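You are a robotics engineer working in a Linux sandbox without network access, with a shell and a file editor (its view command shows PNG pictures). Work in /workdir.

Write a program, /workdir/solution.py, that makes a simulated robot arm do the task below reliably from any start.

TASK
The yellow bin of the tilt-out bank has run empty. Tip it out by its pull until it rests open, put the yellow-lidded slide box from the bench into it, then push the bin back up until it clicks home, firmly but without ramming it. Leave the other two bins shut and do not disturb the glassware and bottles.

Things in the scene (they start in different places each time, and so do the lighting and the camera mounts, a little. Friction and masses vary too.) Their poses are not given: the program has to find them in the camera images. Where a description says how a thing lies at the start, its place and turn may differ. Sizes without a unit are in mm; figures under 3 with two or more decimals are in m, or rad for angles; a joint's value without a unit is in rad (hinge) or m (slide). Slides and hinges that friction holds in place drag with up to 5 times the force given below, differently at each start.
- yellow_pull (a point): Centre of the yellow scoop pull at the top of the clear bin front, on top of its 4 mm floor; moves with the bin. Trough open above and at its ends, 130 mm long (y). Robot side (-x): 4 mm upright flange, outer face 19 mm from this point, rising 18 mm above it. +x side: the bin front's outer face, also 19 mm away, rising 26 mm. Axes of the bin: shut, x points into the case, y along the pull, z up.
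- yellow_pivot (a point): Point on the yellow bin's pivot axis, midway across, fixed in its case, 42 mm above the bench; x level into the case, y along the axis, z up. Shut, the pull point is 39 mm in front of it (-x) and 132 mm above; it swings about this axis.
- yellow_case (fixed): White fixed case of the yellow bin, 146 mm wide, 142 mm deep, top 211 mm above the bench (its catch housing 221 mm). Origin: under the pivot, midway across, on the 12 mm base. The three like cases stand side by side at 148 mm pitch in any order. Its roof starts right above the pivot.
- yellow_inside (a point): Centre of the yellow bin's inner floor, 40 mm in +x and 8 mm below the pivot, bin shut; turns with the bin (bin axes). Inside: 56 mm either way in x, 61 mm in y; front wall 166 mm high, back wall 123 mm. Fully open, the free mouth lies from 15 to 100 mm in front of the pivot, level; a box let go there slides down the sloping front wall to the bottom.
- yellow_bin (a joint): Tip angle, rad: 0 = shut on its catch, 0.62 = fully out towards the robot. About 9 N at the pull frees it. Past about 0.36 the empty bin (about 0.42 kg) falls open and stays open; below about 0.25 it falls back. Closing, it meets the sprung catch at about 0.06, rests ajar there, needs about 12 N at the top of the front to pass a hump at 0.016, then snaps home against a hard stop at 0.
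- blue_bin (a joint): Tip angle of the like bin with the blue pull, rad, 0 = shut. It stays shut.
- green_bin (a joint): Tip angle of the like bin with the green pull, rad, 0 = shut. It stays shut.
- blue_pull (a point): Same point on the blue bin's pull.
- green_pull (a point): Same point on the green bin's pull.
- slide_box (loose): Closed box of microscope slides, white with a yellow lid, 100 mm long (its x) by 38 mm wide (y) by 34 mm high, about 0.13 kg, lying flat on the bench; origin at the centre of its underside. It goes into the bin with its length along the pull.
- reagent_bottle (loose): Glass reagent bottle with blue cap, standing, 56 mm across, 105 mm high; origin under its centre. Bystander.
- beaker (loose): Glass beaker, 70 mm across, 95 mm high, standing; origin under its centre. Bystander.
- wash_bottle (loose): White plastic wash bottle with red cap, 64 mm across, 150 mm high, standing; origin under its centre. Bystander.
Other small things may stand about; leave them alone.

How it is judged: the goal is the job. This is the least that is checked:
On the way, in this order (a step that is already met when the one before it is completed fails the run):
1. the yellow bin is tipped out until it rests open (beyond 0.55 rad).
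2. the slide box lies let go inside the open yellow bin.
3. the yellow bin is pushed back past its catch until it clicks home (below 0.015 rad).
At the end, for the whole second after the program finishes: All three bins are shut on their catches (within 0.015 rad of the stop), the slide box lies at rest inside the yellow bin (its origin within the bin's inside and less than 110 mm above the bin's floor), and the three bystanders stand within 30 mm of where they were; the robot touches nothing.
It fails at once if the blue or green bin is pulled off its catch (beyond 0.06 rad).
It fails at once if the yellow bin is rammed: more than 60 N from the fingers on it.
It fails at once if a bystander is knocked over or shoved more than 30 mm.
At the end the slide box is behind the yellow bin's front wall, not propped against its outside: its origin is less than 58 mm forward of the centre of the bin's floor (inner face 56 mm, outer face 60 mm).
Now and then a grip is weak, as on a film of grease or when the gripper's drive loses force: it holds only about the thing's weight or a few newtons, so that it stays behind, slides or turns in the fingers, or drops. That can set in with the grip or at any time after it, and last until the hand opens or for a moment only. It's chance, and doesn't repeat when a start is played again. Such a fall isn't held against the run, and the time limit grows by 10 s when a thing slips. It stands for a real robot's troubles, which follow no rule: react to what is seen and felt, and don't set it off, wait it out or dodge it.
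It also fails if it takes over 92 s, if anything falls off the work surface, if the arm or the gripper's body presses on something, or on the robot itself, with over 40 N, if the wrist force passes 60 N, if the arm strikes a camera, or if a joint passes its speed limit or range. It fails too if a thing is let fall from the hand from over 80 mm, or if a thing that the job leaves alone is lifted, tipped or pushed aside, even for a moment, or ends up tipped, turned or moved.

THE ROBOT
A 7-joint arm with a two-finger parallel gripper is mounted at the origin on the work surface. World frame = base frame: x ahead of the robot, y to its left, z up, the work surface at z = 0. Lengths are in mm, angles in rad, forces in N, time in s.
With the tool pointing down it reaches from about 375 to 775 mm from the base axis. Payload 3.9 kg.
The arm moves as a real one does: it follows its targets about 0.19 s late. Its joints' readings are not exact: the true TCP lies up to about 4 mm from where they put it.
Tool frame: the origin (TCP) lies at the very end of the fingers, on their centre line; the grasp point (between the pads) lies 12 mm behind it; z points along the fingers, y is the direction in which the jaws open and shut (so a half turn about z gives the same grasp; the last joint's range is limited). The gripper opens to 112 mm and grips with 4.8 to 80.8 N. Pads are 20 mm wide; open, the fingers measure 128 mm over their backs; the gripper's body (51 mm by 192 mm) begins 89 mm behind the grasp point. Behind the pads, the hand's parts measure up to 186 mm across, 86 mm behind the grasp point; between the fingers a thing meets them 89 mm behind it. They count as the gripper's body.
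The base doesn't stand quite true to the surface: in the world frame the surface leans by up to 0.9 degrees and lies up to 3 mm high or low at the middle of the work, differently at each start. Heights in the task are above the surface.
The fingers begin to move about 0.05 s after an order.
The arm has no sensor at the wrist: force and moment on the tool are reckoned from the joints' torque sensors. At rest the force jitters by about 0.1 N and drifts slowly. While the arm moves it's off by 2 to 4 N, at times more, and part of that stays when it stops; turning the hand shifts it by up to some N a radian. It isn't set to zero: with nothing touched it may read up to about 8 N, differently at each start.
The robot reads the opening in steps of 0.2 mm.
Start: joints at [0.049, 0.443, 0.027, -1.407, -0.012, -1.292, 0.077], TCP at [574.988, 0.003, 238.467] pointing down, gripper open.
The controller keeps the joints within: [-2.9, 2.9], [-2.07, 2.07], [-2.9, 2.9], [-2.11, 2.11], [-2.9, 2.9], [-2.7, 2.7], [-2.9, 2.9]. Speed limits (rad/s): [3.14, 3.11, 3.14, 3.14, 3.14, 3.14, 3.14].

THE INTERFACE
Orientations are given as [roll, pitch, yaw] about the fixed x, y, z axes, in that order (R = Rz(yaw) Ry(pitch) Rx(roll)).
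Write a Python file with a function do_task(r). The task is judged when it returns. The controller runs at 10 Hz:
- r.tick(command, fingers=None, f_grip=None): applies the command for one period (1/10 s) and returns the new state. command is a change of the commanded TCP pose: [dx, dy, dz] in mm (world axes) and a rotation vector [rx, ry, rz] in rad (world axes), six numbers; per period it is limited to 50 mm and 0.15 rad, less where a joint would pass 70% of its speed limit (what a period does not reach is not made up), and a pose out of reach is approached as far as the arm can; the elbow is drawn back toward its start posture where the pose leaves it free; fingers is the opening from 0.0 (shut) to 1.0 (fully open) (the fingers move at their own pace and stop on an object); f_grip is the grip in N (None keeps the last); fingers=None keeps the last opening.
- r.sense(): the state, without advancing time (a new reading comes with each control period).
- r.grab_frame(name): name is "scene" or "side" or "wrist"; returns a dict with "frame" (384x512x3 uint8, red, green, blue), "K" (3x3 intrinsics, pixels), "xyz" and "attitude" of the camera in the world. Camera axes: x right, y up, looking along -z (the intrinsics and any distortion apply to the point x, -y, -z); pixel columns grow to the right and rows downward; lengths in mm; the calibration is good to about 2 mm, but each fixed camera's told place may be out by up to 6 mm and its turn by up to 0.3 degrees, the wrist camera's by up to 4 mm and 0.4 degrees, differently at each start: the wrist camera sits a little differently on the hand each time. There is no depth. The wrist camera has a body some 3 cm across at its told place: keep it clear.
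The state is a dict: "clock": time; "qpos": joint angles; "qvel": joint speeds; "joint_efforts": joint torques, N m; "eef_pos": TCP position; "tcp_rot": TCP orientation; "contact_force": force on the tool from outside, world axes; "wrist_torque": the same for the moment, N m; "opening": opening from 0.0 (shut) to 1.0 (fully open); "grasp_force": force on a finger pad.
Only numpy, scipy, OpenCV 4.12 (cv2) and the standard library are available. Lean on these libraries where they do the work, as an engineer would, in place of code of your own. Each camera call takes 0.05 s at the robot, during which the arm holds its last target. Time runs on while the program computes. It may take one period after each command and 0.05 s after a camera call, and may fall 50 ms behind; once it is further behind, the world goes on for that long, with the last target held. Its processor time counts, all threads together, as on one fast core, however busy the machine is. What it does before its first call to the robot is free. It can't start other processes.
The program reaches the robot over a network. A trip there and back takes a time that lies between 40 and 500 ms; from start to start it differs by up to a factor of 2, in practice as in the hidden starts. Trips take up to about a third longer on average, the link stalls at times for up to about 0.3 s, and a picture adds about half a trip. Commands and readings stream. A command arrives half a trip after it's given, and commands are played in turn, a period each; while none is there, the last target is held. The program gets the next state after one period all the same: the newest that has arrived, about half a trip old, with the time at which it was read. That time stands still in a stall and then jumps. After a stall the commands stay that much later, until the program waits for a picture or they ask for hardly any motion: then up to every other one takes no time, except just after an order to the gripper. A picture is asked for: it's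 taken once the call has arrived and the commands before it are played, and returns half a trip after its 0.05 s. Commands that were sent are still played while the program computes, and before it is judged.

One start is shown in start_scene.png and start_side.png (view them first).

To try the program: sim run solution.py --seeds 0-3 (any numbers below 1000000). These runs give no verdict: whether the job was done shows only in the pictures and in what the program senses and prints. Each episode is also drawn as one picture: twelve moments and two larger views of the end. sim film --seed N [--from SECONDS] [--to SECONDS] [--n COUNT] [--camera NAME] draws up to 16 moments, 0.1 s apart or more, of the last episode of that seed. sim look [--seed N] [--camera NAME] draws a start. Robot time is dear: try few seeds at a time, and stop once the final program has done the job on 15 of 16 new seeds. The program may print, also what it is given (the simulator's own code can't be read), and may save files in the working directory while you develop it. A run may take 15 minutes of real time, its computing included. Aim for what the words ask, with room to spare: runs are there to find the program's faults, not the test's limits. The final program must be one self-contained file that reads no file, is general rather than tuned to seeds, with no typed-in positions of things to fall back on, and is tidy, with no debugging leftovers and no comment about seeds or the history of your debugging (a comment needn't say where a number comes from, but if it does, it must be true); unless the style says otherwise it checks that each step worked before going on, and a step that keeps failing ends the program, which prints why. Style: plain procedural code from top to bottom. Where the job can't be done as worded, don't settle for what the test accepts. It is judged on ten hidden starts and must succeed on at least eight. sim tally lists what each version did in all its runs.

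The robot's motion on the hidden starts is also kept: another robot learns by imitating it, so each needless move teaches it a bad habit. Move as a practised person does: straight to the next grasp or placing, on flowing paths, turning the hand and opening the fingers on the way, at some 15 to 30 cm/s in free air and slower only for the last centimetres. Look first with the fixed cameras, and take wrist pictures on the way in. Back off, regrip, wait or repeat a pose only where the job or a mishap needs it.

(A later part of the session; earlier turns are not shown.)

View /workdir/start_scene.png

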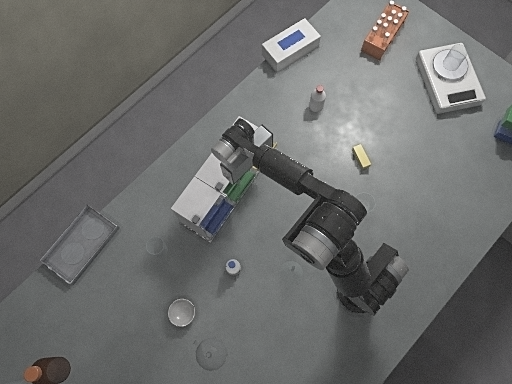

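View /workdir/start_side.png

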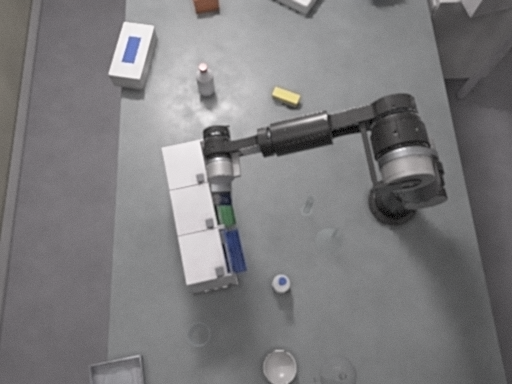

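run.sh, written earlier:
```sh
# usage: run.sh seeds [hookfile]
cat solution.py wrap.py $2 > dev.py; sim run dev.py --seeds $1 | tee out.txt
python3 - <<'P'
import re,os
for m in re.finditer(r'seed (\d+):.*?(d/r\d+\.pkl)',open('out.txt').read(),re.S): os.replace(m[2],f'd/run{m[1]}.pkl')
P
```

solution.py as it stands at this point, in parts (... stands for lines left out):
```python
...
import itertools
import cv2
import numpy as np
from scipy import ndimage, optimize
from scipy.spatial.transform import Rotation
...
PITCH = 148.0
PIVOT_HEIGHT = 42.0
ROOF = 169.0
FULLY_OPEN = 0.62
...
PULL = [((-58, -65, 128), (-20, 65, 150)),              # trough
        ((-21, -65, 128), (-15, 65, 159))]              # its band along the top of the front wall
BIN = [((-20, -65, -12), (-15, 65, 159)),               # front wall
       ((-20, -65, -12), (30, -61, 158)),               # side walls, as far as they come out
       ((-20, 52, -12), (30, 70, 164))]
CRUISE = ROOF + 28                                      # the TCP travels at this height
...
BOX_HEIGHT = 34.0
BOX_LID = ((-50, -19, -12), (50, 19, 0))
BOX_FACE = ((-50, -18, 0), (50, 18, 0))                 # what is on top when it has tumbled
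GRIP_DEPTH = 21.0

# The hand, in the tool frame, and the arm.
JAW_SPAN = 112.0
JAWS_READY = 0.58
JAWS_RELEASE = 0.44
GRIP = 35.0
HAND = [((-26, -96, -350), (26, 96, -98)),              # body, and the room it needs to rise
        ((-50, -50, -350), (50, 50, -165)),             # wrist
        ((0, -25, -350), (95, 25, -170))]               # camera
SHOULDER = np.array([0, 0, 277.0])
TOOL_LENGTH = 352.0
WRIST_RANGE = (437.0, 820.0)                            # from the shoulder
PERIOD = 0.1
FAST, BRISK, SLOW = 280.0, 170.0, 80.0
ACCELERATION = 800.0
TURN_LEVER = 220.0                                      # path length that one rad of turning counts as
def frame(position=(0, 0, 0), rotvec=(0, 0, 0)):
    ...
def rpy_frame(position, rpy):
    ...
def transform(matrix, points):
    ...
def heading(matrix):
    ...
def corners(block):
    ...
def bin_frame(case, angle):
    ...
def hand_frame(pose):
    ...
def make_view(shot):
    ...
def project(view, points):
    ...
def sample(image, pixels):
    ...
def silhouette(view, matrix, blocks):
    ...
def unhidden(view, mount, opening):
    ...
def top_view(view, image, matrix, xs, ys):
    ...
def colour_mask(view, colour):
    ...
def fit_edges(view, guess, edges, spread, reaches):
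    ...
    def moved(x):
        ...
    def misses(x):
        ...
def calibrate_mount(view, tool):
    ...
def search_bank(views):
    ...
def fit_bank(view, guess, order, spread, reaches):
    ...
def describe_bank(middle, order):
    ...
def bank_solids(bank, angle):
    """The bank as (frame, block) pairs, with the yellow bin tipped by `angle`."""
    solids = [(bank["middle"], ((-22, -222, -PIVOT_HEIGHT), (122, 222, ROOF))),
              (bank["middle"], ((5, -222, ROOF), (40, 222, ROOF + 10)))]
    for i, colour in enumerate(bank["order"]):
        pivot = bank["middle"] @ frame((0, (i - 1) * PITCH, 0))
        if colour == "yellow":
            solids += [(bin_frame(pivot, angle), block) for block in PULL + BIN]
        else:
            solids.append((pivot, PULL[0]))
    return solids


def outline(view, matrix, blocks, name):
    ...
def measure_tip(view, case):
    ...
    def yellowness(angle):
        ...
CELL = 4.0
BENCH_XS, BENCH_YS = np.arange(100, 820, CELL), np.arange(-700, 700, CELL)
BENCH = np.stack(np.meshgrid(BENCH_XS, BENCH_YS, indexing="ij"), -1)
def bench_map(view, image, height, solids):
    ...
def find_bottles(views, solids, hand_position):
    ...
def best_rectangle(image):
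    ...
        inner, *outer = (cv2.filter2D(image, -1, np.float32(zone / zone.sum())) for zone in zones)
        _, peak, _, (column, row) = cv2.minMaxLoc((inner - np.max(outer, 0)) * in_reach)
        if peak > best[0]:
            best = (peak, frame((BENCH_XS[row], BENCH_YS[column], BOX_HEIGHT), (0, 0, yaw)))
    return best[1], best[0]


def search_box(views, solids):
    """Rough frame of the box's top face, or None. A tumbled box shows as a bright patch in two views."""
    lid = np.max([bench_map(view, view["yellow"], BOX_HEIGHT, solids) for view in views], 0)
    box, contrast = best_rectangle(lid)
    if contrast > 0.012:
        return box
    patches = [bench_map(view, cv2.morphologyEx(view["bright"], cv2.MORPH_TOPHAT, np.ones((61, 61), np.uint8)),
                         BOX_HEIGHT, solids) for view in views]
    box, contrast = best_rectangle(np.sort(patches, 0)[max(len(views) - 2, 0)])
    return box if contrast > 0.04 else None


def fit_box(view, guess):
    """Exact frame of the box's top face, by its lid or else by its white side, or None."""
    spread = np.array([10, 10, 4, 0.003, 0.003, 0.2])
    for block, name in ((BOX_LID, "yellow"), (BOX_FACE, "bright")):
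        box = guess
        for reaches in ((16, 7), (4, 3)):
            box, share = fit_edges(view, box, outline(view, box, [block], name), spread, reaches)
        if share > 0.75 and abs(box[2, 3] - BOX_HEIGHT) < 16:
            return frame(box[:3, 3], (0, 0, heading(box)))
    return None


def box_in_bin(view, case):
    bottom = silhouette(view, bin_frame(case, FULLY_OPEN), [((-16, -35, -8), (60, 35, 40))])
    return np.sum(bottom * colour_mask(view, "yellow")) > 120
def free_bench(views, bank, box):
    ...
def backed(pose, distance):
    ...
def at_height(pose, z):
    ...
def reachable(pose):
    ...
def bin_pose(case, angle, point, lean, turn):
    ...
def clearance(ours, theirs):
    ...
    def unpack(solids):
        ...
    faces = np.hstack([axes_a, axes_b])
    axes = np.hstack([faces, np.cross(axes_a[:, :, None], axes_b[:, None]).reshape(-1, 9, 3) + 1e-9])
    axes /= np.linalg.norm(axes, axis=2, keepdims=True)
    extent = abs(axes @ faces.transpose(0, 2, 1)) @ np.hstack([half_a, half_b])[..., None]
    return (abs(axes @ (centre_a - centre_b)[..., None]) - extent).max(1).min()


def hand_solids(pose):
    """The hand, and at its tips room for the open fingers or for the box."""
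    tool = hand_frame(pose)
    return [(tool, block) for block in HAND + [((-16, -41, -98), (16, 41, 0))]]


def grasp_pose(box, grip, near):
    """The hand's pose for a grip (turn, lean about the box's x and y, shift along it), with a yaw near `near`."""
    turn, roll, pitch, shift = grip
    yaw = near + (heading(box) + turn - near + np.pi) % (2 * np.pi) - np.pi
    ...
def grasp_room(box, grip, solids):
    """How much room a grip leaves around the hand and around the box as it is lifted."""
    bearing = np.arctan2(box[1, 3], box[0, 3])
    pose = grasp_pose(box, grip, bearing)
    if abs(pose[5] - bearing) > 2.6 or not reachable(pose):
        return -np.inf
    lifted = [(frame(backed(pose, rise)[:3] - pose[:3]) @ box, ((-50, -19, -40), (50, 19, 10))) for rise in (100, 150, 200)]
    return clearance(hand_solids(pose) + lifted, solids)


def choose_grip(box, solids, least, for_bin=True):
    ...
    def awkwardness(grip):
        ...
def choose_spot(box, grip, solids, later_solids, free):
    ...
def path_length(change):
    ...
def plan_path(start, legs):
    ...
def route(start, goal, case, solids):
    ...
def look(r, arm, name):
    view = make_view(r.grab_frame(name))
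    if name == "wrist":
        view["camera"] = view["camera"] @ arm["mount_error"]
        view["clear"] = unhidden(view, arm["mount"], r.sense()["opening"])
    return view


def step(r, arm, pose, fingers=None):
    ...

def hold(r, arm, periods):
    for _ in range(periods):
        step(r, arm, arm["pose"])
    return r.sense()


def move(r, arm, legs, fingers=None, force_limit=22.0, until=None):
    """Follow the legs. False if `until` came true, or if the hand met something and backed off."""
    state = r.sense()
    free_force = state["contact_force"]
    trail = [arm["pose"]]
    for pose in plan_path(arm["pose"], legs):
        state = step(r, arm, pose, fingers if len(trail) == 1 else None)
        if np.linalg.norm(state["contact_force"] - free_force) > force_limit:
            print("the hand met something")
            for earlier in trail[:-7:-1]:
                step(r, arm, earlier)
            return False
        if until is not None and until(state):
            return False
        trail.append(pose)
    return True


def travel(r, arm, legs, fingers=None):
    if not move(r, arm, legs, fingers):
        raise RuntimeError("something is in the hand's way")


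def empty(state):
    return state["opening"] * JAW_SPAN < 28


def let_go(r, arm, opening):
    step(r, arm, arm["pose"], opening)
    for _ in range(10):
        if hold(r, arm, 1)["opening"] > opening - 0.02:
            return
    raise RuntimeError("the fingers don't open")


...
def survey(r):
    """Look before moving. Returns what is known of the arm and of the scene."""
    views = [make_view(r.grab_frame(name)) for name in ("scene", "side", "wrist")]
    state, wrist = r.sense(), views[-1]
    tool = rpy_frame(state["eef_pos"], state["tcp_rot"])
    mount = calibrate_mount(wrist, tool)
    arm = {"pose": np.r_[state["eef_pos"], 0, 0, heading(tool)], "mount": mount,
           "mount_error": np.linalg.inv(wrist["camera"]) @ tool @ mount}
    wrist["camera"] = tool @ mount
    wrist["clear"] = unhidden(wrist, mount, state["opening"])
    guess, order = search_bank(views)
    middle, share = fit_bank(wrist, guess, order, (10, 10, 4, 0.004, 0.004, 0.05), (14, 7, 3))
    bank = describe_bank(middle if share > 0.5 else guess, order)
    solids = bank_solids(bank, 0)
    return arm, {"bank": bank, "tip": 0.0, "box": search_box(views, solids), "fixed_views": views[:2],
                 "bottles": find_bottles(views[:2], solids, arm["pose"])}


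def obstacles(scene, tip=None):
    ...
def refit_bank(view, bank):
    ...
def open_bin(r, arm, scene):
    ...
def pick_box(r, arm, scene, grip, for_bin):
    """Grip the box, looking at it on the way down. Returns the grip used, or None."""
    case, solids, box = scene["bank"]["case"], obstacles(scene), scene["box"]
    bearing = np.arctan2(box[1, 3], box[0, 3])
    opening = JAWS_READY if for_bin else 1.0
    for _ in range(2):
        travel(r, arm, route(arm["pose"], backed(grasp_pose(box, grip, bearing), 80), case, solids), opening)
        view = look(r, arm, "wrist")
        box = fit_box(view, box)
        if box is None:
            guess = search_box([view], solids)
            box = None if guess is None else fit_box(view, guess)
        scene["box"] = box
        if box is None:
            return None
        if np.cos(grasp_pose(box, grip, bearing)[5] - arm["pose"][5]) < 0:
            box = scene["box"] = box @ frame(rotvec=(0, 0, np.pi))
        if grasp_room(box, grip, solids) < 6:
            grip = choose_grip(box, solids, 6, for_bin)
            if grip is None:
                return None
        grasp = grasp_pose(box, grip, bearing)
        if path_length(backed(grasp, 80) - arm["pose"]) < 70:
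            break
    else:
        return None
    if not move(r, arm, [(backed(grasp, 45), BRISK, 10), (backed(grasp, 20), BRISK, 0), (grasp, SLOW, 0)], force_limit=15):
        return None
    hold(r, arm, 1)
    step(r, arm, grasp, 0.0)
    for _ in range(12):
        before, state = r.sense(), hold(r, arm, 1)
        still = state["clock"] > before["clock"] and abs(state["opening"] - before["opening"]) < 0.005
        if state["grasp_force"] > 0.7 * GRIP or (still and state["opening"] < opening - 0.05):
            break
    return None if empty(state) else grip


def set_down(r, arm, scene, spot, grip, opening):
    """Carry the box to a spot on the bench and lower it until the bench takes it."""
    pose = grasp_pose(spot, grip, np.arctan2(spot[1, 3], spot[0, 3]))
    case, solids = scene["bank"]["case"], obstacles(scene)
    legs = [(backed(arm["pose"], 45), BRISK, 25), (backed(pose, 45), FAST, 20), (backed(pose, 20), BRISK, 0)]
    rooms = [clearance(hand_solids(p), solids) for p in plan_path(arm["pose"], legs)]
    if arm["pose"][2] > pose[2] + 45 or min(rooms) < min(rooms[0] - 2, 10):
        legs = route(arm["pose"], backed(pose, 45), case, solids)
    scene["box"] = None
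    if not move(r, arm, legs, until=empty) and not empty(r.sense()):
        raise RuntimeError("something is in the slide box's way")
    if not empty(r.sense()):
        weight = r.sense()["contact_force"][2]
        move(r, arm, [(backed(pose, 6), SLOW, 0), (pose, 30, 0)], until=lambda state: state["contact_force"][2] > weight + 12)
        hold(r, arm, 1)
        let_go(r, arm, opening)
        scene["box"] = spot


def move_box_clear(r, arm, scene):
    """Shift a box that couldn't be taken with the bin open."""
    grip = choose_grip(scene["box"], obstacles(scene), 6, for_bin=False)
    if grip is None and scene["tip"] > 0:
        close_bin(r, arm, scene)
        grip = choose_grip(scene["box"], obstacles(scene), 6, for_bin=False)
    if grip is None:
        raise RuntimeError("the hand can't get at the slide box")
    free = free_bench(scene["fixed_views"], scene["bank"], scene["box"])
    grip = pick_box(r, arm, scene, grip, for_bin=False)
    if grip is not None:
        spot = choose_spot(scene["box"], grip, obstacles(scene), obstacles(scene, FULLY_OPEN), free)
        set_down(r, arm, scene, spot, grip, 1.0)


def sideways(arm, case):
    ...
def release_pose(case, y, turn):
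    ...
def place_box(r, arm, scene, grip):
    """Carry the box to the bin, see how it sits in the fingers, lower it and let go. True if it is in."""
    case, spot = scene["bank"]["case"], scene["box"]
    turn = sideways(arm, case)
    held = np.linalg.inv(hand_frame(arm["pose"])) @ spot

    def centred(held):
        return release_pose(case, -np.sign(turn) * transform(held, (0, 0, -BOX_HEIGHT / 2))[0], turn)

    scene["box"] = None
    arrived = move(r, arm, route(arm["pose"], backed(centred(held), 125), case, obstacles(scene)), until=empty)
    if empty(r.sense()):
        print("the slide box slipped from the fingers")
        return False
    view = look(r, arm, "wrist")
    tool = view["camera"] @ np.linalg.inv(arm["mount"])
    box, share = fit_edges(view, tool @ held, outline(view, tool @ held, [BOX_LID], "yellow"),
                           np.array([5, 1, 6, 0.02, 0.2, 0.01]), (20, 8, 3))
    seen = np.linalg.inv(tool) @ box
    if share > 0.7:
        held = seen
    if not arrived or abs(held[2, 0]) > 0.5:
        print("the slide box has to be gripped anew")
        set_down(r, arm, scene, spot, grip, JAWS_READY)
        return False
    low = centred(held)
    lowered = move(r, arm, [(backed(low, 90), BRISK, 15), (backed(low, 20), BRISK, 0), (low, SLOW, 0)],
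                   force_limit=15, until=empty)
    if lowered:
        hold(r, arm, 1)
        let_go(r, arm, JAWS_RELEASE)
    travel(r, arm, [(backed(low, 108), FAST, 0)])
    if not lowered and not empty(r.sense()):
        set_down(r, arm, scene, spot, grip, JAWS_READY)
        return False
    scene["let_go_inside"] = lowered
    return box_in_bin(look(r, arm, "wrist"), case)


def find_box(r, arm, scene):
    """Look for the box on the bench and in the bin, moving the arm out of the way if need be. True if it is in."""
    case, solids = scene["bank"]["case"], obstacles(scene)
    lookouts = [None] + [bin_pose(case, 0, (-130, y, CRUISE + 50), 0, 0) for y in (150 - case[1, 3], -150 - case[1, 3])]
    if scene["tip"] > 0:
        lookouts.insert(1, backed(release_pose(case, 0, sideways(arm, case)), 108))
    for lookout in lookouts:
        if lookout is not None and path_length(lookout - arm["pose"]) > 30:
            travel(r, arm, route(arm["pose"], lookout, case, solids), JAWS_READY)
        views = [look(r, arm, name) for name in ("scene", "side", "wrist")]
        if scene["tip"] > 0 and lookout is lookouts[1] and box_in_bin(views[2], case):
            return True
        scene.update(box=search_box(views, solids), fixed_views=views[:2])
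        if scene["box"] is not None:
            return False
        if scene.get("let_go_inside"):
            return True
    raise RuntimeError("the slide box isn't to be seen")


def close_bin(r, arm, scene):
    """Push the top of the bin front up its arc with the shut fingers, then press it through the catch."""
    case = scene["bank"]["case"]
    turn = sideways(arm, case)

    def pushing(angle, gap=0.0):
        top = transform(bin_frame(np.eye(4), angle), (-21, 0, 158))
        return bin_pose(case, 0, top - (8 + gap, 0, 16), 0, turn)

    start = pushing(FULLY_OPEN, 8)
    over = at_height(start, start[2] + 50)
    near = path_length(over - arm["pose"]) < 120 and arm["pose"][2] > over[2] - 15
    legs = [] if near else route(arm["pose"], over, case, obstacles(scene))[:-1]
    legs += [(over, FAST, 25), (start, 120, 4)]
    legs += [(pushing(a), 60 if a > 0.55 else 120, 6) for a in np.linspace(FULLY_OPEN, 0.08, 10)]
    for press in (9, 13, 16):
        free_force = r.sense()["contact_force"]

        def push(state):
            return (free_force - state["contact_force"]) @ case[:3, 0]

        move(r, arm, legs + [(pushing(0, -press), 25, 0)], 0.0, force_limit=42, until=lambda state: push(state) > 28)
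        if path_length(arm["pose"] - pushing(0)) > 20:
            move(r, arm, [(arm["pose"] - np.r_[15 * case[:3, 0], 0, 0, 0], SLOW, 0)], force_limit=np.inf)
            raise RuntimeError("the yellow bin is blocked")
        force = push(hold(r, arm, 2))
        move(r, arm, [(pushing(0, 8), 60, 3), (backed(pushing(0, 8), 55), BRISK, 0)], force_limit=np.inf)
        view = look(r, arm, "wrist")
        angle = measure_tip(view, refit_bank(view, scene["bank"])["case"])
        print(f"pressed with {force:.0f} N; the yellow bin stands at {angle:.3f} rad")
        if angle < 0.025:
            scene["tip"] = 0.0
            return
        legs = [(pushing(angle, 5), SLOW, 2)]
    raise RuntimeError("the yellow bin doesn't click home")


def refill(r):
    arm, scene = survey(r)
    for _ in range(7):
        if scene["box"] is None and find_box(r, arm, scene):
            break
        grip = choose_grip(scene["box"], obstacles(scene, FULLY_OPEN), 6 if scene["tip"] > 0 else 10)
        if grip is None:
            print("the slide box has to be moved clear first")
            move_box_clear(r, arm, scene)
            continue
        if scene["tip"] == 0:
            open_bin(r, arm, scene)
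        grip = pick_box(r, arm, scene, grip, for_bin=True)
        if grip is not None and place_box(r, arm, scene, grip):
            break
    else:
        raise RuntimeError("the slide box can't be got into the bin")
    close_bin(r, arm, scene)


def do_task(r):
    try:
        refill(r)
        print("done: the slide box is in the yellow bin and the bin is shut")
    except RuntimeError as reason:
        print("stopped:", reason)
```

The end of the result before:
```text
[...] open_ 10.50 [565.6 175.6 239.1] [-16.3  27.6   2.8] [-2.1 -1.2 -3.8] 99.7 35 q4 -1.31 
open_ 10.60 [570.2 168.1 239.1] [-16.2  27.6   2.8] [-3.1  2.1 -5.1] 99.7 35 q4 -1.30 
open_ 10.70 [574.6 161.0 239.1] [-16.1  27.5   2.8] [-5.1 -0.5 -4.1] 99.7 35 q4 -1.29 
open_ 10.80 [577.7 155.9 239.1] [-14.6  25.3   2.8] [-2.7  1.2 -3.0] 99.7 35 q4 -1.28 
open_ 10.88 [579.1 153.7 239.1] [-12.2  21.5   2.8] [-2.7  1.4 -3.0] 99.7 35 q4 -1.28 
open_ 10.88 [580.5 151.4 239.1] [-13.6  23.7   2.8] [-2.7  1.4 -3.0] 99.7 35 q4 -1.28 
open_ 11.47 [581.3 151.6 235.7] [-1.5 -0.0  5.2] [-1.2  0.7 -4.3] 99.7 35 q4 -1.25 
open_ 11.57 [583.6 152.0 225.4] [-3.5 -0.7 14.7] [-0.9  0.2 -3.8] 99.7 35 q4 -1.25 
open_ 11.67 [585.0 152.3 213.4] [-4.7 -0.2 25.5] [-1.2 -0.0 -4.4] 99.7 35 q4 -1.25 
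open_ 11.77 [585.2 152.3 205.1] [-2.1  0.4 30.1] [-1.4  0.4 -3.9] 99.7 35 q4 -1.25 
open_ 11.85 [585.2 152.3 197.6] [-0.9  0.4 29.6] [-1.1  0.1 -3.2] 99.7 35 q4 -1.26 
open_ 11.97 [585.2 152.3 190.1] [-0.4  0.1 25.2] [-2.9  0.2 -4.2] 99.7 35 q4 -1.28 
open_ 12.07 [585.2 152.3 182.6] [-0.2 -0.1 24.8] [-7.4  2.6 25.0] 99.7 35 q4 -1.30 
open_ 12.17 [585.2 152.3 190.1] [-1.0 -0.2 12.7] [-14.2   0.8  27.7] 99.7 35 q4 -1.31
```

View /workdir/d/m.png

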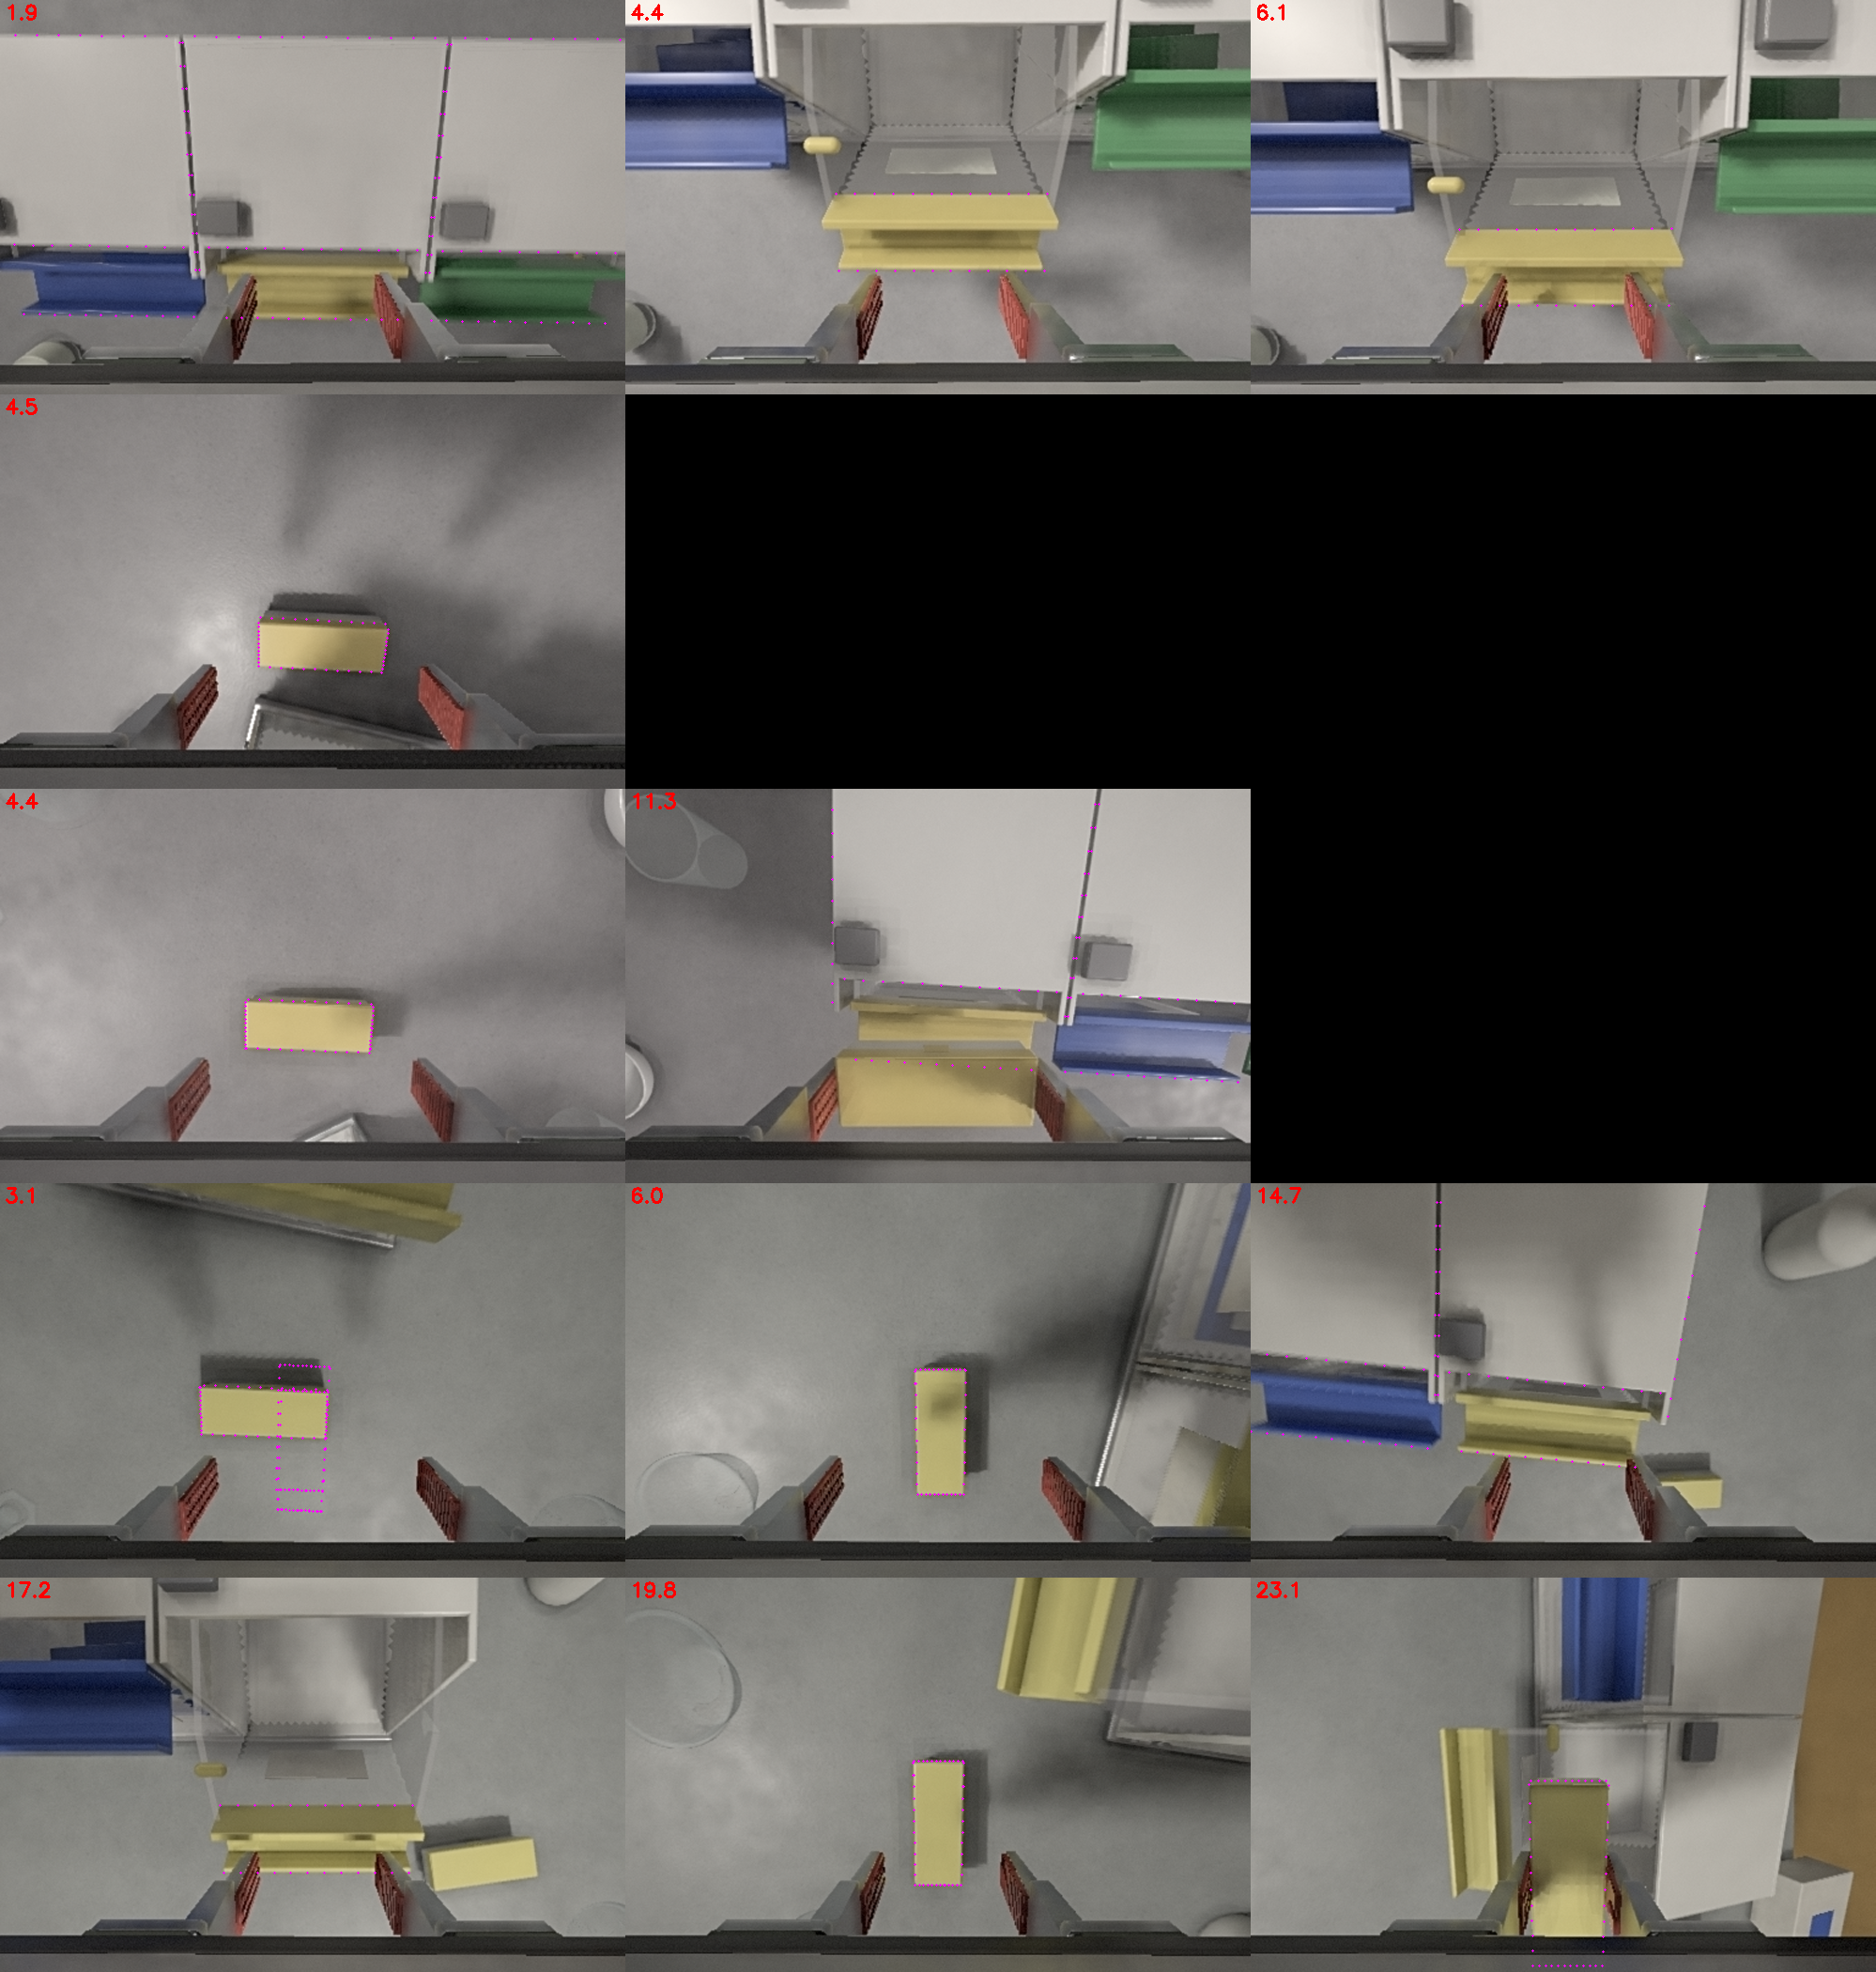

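```bash
cd /workdir; python3 - <<'E'
s=open('solution.py').read()
def rep(a,b):
    global s
    assert s.count(a)==1,a
    s=s.replace(a,b)
def fn(name,nxt,new):
    global s
    s=s[:s.index('def '+name+'(')]+new.strip('\n')+'\n\n\n'+s[s.index('def '+nxt+'('):]
rep('GRIP = 35.0','GRIP = 20.0')
rep('''              (bank["middle"], ((5, -222, ROOF), (40, 222, ROOF + 10)))]''','''              (bank["middle"], ((5, -222, ROOF), (40, 222, ROOF + 10))),
              (bank["middle"], ((-50, -232, -PIVOT_HEIGHT), (130, 232, 12 - PIVOT_HEIGHT)))]''')
fn('search_box','fit_box','''
def search_box(views, solids):
    """Rough frame of the box's top face (or None), and whether all of it was seen.

    The box shows by its lid or, when it has tumbled, as a bright patch in more than one view.
    """
    def sightings():
        yield np.max([bench_map(view, view["yellow"], BOX_HEIGHT, solids) for view in views], 0), 0.012
        patches = [bench_map(view, cv2.morphologyEx(view["bright"], cv2.MORPH_TOPHAT, np.ones((61, 61), np.uint8)),
                             BOX_HEIGHT, solids) for view in views]
        yield np.sort(patches, 0)[max(len(views) - 2, 0)], 0.03

    glimpse = None
    for image, least in sightings():
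        box, contrast = best_rectangle(image)
        if contrast > least:
            inside = image[np.all(abs((BENCH - box[:2, 3]) @ box[:2, :2]) < (46, 14), axis=2)]
            if np.mean(inside > 0.45 * np.percentile(inside, 90)) > 0.8:
                return box, True
            glimpse = box if glimpse is None else glimpse
    return glimpse, False
''')
fn('move','travel','''
def move(r, arm, legs, fingers=None, force_limit=22.0, until=None):
    """Follow the legs, setting the fingers once they are clear of the bench.

    False if `until` came true, or if the hand met something and backed off.
    """
    state = r.sense()
    harmless = np.array([state["contact_force"], arm["free_force"]])
    trail = [arm["pose"]]
    for pose in plan_path(arm["pose"], legs):
        if fingers is not None and state["eef_pos"][2] > BOX_HEIGHT + 15:
            state, fingers = step(r, arm, pose, fingers), None
        else:
            state = step(r, arm, pose)
        if np.linalg.norm(state["contact_force"] - harmless, axis=1).min() > force_limit:
            print("the hand met something")
            safe = trail[-7:][0]
            for earlier in np.linspace(pose, safe, int(path_length(pose - safe) / 28) + 2)[1:]:
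                step(r, arm, earlier)
            hold(r, arm, 3)
            return False
        if until is not None and until(state):
            return False
        trail.append(pose)
    return True
''')
rep('''        view["clear"] = unhidden(view, arm["mount"], r.sense()["opening"])
''','''        view["clear"] = unhidden(view, arm["mount"], r.sense()["opening"])
        arm["free_force"] = r.sense()["contact_force"]
''')
rep('''"mount_error": np.linalg.inv(wrist["camera"]) @ tool @ mount}''','''"mount_error": np.linalg.inv(wrist["camera"]) @ tool @ mount, "free_force": state["contact_force"]}''')
rep('''    solids = bank_solids(bank, 0)
    return arm, {"bank": bank, "tip": 0.0, "box": search_box(views, solids), "fixed_views": views[:2],
                 "bottles": find_bottles(views[:2], solids, arm["pose"])}
''','''    scene = {"bank": bank, "tip": 0.0, "bottles": find_bottles(views[:2], bank_solids(bank, 0), arm["pose"]),
             "box_near": None, "box_carried": False}
    sight_box(scene, views)
    return arm, scene


def sight_box(scene, views):
    box, whole = search_box(views, bank_solids(scene["bank"], scene["tip"]))
    scene.update(box=box if whole else None, fixed_views=views[:2])
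    if box is not None:
        scene["box_near"] = box[:2, 3]


def look_around(r, arm):
    return [look(r, arm, name) for name in ("scene", "side", "wrist")]
''')
fn('open_bin','pick_box','''
def approach_pull(r, arm, scene):
    """Go above the yellow pull and measure the bank from there; look again for a box that the arm hid."""
    case = scene["bank"]["case"]
    height = max(arm["pose"][2], case[2, 3] + ROOF + 20)
    above = at_height(bin_pose(case, 0, (-42, 0, CRUISE), 0, 0), height)
    travel(r, arm, [(backed(arm["pose"], height - arm["pose"][2]), FAST, 40), (above, FAST, 0)], JAWS_READY)
    view = look(r, arm, "wrist")
    scene["bank"] = refit_bank(view, scene["bank"])
    if scene["box"] is None:
        sight_box(scene, [look(r, arm, "scene"), look(r, arm, "side"), view])


def open_bin(r, arm, scene):
    """Hook both fingertips into the pull and draw it along its arc right to the stop."""
    case, angle = scene["bank"]["case"], 0.0
    for speed in (SLOW, SLOW / 2, SLOW / 2):
        # Half open, the trough is hard to enter from above: press on its flange instead.
        first, contact = ((-39, 0, 138), (-46, 0, 140)) if angle < 0.33 else ((-58, 0, 156), (-58, 0, 150))
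        start = bin_pose(case, angle, first, 0.4 * angle, 0)
        over = backed(start, 40)
        legs = [(at_height(arm["pose"], max(arm["pose"][2], over[2])), BRISK, 15), (over, BRISK, 12), (start, speed, 0)]
        if move(r, arm, legs, force_limit=15):
            legs = [(bin_pose(case, a, contact, 0.4 * a, 0), 120 if 0.08 < a < 0.57 else 55, 6)
                    for a in np.linspace(angle, FULLY_OPEN, 12)]
            if move(r, arm, legs, force_limit=32):
                hold(r, arm, 2)
                travel(r, arm, [(bin_pose(case, FULLY_OPEN, (-30, 0, 188), 0.2, 0), BRISK, 0)])
        angle = measure_tip(look(r, arm, "wrist"), case)
        print(f"the yellow bin stands at {angle:.3f} rad")
        if angle > 0.58:
            scene["tip"] = FULLY_OPEN
            return
    raise RuntimeError("the yellow bin doesn't stay open")
''')
rep('guess = search_box([view], solids)','guess, _ = search_box([view], solids)')
fn('find_box','close_bin','''
def find_box(r, arm, scene):
    """Look for the box from here, then from wherever else it might be seen. True if it lies in the bin."""
    case = scene["bank"]["case"]
    places = [transform(scene["bank"]["middle"], (-130, y, 0))[:2] for y in (200, -200)]
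    if scene["box_near"] is not None:
        places.insert(0, scene["box_near"])
    lookouts = [np.r_[place, case[2, 3] + CRUISE, 0, 0, arm["pose"][5]] for place in places]
    over_bin = backed(release_pose(case, 0, sideways(arm, case)), 108)
    if scene["box_carried"] and scene["tip"] > 0:
        lookouts.insert(0 if path_length(over_bin - arm["pose"]) < 150 else 1, over_bin)
    for lookout in [None] + lookouts:
        if lookout is not None:
            travel(r, arm, route(arm["pose"], lookout, case, obstacles(scene)), JAWS_READY)
        views = look_around(r, arm)
        if scene["box_carried"] and path_length(over_bin - arm["pose"]) < 40 and box_in_bin(views[2], case):
            return True
        sight_box(scene, views)
        if scene["box"] is not None:
            return False
    raise RuntimeError("the slide box isn't to be seen")
''')
rep('''    scene["box"] = None
    arrived = move(r, arm, route(arm["pose"], backed(centred(held), 125), case, obstacles(scene)), until=empty)
    if empty(r.sense()):
''','''    scene.update(box=None, box_carried=True)
    arrived = move(r, arm, route(arm["pose"], backed(centred(held), 125), case, obstacles(scene)), until=empty)
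    if empty(r.sense()):
        scene["box_near"] = r.sense()["eef_pos"][:2]
''')
rep('''    scene["let_go_inside"] = lowered
    return box_in_bin(look(r, arm, "wrist"), case)
''','''    if box_in_bin(look(r, arm, "wrist"), case):
        return True
    sight_box(scene, look_around(r, arm))               # its lid may face away: make sure it isn't outside
    return scene["box"] is None
''')
fn('refill','do_task','''
def refill(r):
    def grip_for_bin():
        return choose_grip(scene["box"], obstacles(scene, FULLY_OPEN), 6 if scene["tip"] > 0 else 10)

    def box_blocked():
        return scene["box"] is not None and grip_for_bin() is None

    arm, scene = survey(r)
    for _ in range(7):
        if scene["tip"] == 0 and not box_blocked():
            approach_pull(r, arm, scene)
            if not box_blocked():
                open_bin(r, arm, scene)
        if scene["box"] is None and find_box(r, arm, scene):
            break
        if box_blocked():
            print("the slide box has to be moved clear first")
            move_box_clear(r, arm, scene)
            continue
        grip = pick_box(r, arm, scene, grip_for_bin(), for_bin=True)
        if grip is not None and place_box(r, arm, scene, grip):
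            break
    else:
        raise RuntimeError("the slide box can't be got into the bin")
    close_bin(r, arm, scene)
''')
rep('''        set_down(r, arm, scene, spot, grip, 1.0)
''','''        set_down(r, arm, scene, spot, grip)
    if scene["box"] is None:
        find_box(r, arm, scene)
''')
s=s.replace('set_down(r, arm, scene, spot, grip, JAWS_READY)','set_down(r, arm, scene, spot, grip)')
rep('spot, grip, opening):','spot, grip):')
rep('let_go(r, arm, opening)\n        scene','let_go(r, arm, jaws_for(grip))\n        scene')
rep('''    opening = JAWS_READY if for_bin else 1.0
    for _ in range(2):
''','''    for _ in range(2):
        opening = jaws_for(grip)
''')
rep('''def hand_solids(pose):
    """The hand, and at its tips room for the open fingers or for the box."""
    tool = hand_frame(pose)
    return [(tool, block) for block in HAND + [((-16, -41, -98), (16, 41, 0))]]
''','''def hand_solids(pose, opening=JAWS_READY):
    tool, back = hand_frame(pose), opening * JAW_SPAN / 2 + 8
    return [(tool, block) for block in HAND + [((-16, -back, -98), (16, back, 0))]]


def jaws_for(grip):
    return 1.0 if abs(grip[0]) == np.pi / 2 else JAWS_READY
''')
rep('clearance(hand_solids(pose) + lifted','clearance(hand_solids(pose, jaws_for(grip)) + lifted')
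rep('''    hold(r, arm, 1)
    step(r, arm, grasp, 0.0)''','''    hold(r, arm, 2)
    step(r, arm, grasp, 0.0)''')
rep('''        free_force = r.sense()["contact_force"]

        def push(state):
            return (free_force - state["contact_force"]) @ case[:3, 0]

''','')
rep('''    start = pushing(FULLY_OPEN, 8)''','''    def push(state):
        return (arm["free_force"] - state["contact_force"]) @ case[:3, 0]

    start = pushing(FULLY_OPEN, 8)''')
open('solution.py','w').write(s)
E
bash run.sh 11,29,182,169 | grep -v drawn; sim tally | tail -2
```

```text
seed 11: ran (33.1 s, 1.07 s of it while the program computed)
  peaks (forces smoothed over 0.04 s; joint_speed as a share of its limit): {'wrist_N': 27.39, 'joint_speed': 0.44}
  printed:
    the slide box has to be moved clear first
    the yellow bin stands at 0.628 rad
    pressed with 17 N; the yellow bin stands at 0.001 rad
    done: the slide box is in the yellow bin and the bin is shut
    d/r116174.pkl calibrate:1.00 fit_bank:0.96 fit_bank:0.97 fit_box:1.00 fit_box:1.00 fit_bank:0.95 measure_t:1.00 fit_box:1.00 fit_box:1.00 place_box:1.00 fit_bank:0.84 measure_t:0.90
seed 29: ran (19.64 s, 0.35 s of it while the program computed)
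  peaks (forces smoothed over 0.04 s; joint_speed as a share of its limit): {'wrist_N': 26.47, 'joint_speed': 0.3}
  printed:
    the yellow bin stands at 0.621 rad
    pressed with 13 N; the yellow bin stands at 0.001 rad
    done: the slide box is in the yellow bin and the bin is shut
    d/r159588.pkl calibrate:1.00 fit_bank:0.78 fit_bank:0.92 measure_t:0.65 fit_box:1.00 fit_box:1.00 place_box:1.00 fit_bank:1.00 measure_t:1.00
seed 182: ran (28.39 s, 0.71 s of it while the program computed)
  peaks (forces smoothed over 0.04 s; joint_speed as a share of its limit): {'wrist_N': 35.66, 'joint_speed': 0.33}
  printed:
    the slide box has to be moved clear first
    the yellow bin stands at 0.627 rad
    pressed with 19 N; the yellow bin stands at 0.000 rad
    done: the slide box is in the yellow bin and the bin is shut
    d/r148038.pkl calibrate:1.00 fit_bank:0.96 fit_box:0.97 fit_box:0.97 fit_bank:0.97 measure_t:1.00 fit_box:1.00 fit_box:1.00 place_box:1.00 fit_bank:1.00 measure_t:1.00
seed 169: ran (27.87 s, 0.72 s of it while the program computed)
  peaks (forces smoothed over 0.04 s; joint_speed as a share of its limit): {'wrist_N': 27.72, 'joint_speed': 0.39}
  printed:
    the slide box has to be moved clear first
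    the yellow bin stands at 0.634 rad
    pressed with 19 N; the yellow bin stands at -0.001 rad
    done: the slide box is in the yellow bin and the bin is shut
    d/r166152.pkl calibrate:1.00 fit_bank:0.91 fit_box:1.00 fit_box:1.00 fit_bank:0.95 measure_t:1.00 fit_box:1.00 fit_box:1.00 place_box:0.83 fit_bank:0.88 measure_t:1.00
4 run
version 5, dev.py: 4 runs, on seeds 11,29,169,182; peak wrist force 36 N, highest fall 19 mm, largest shift of a thing to be left alone 0 mm
The program as it stands hasn't run.
```

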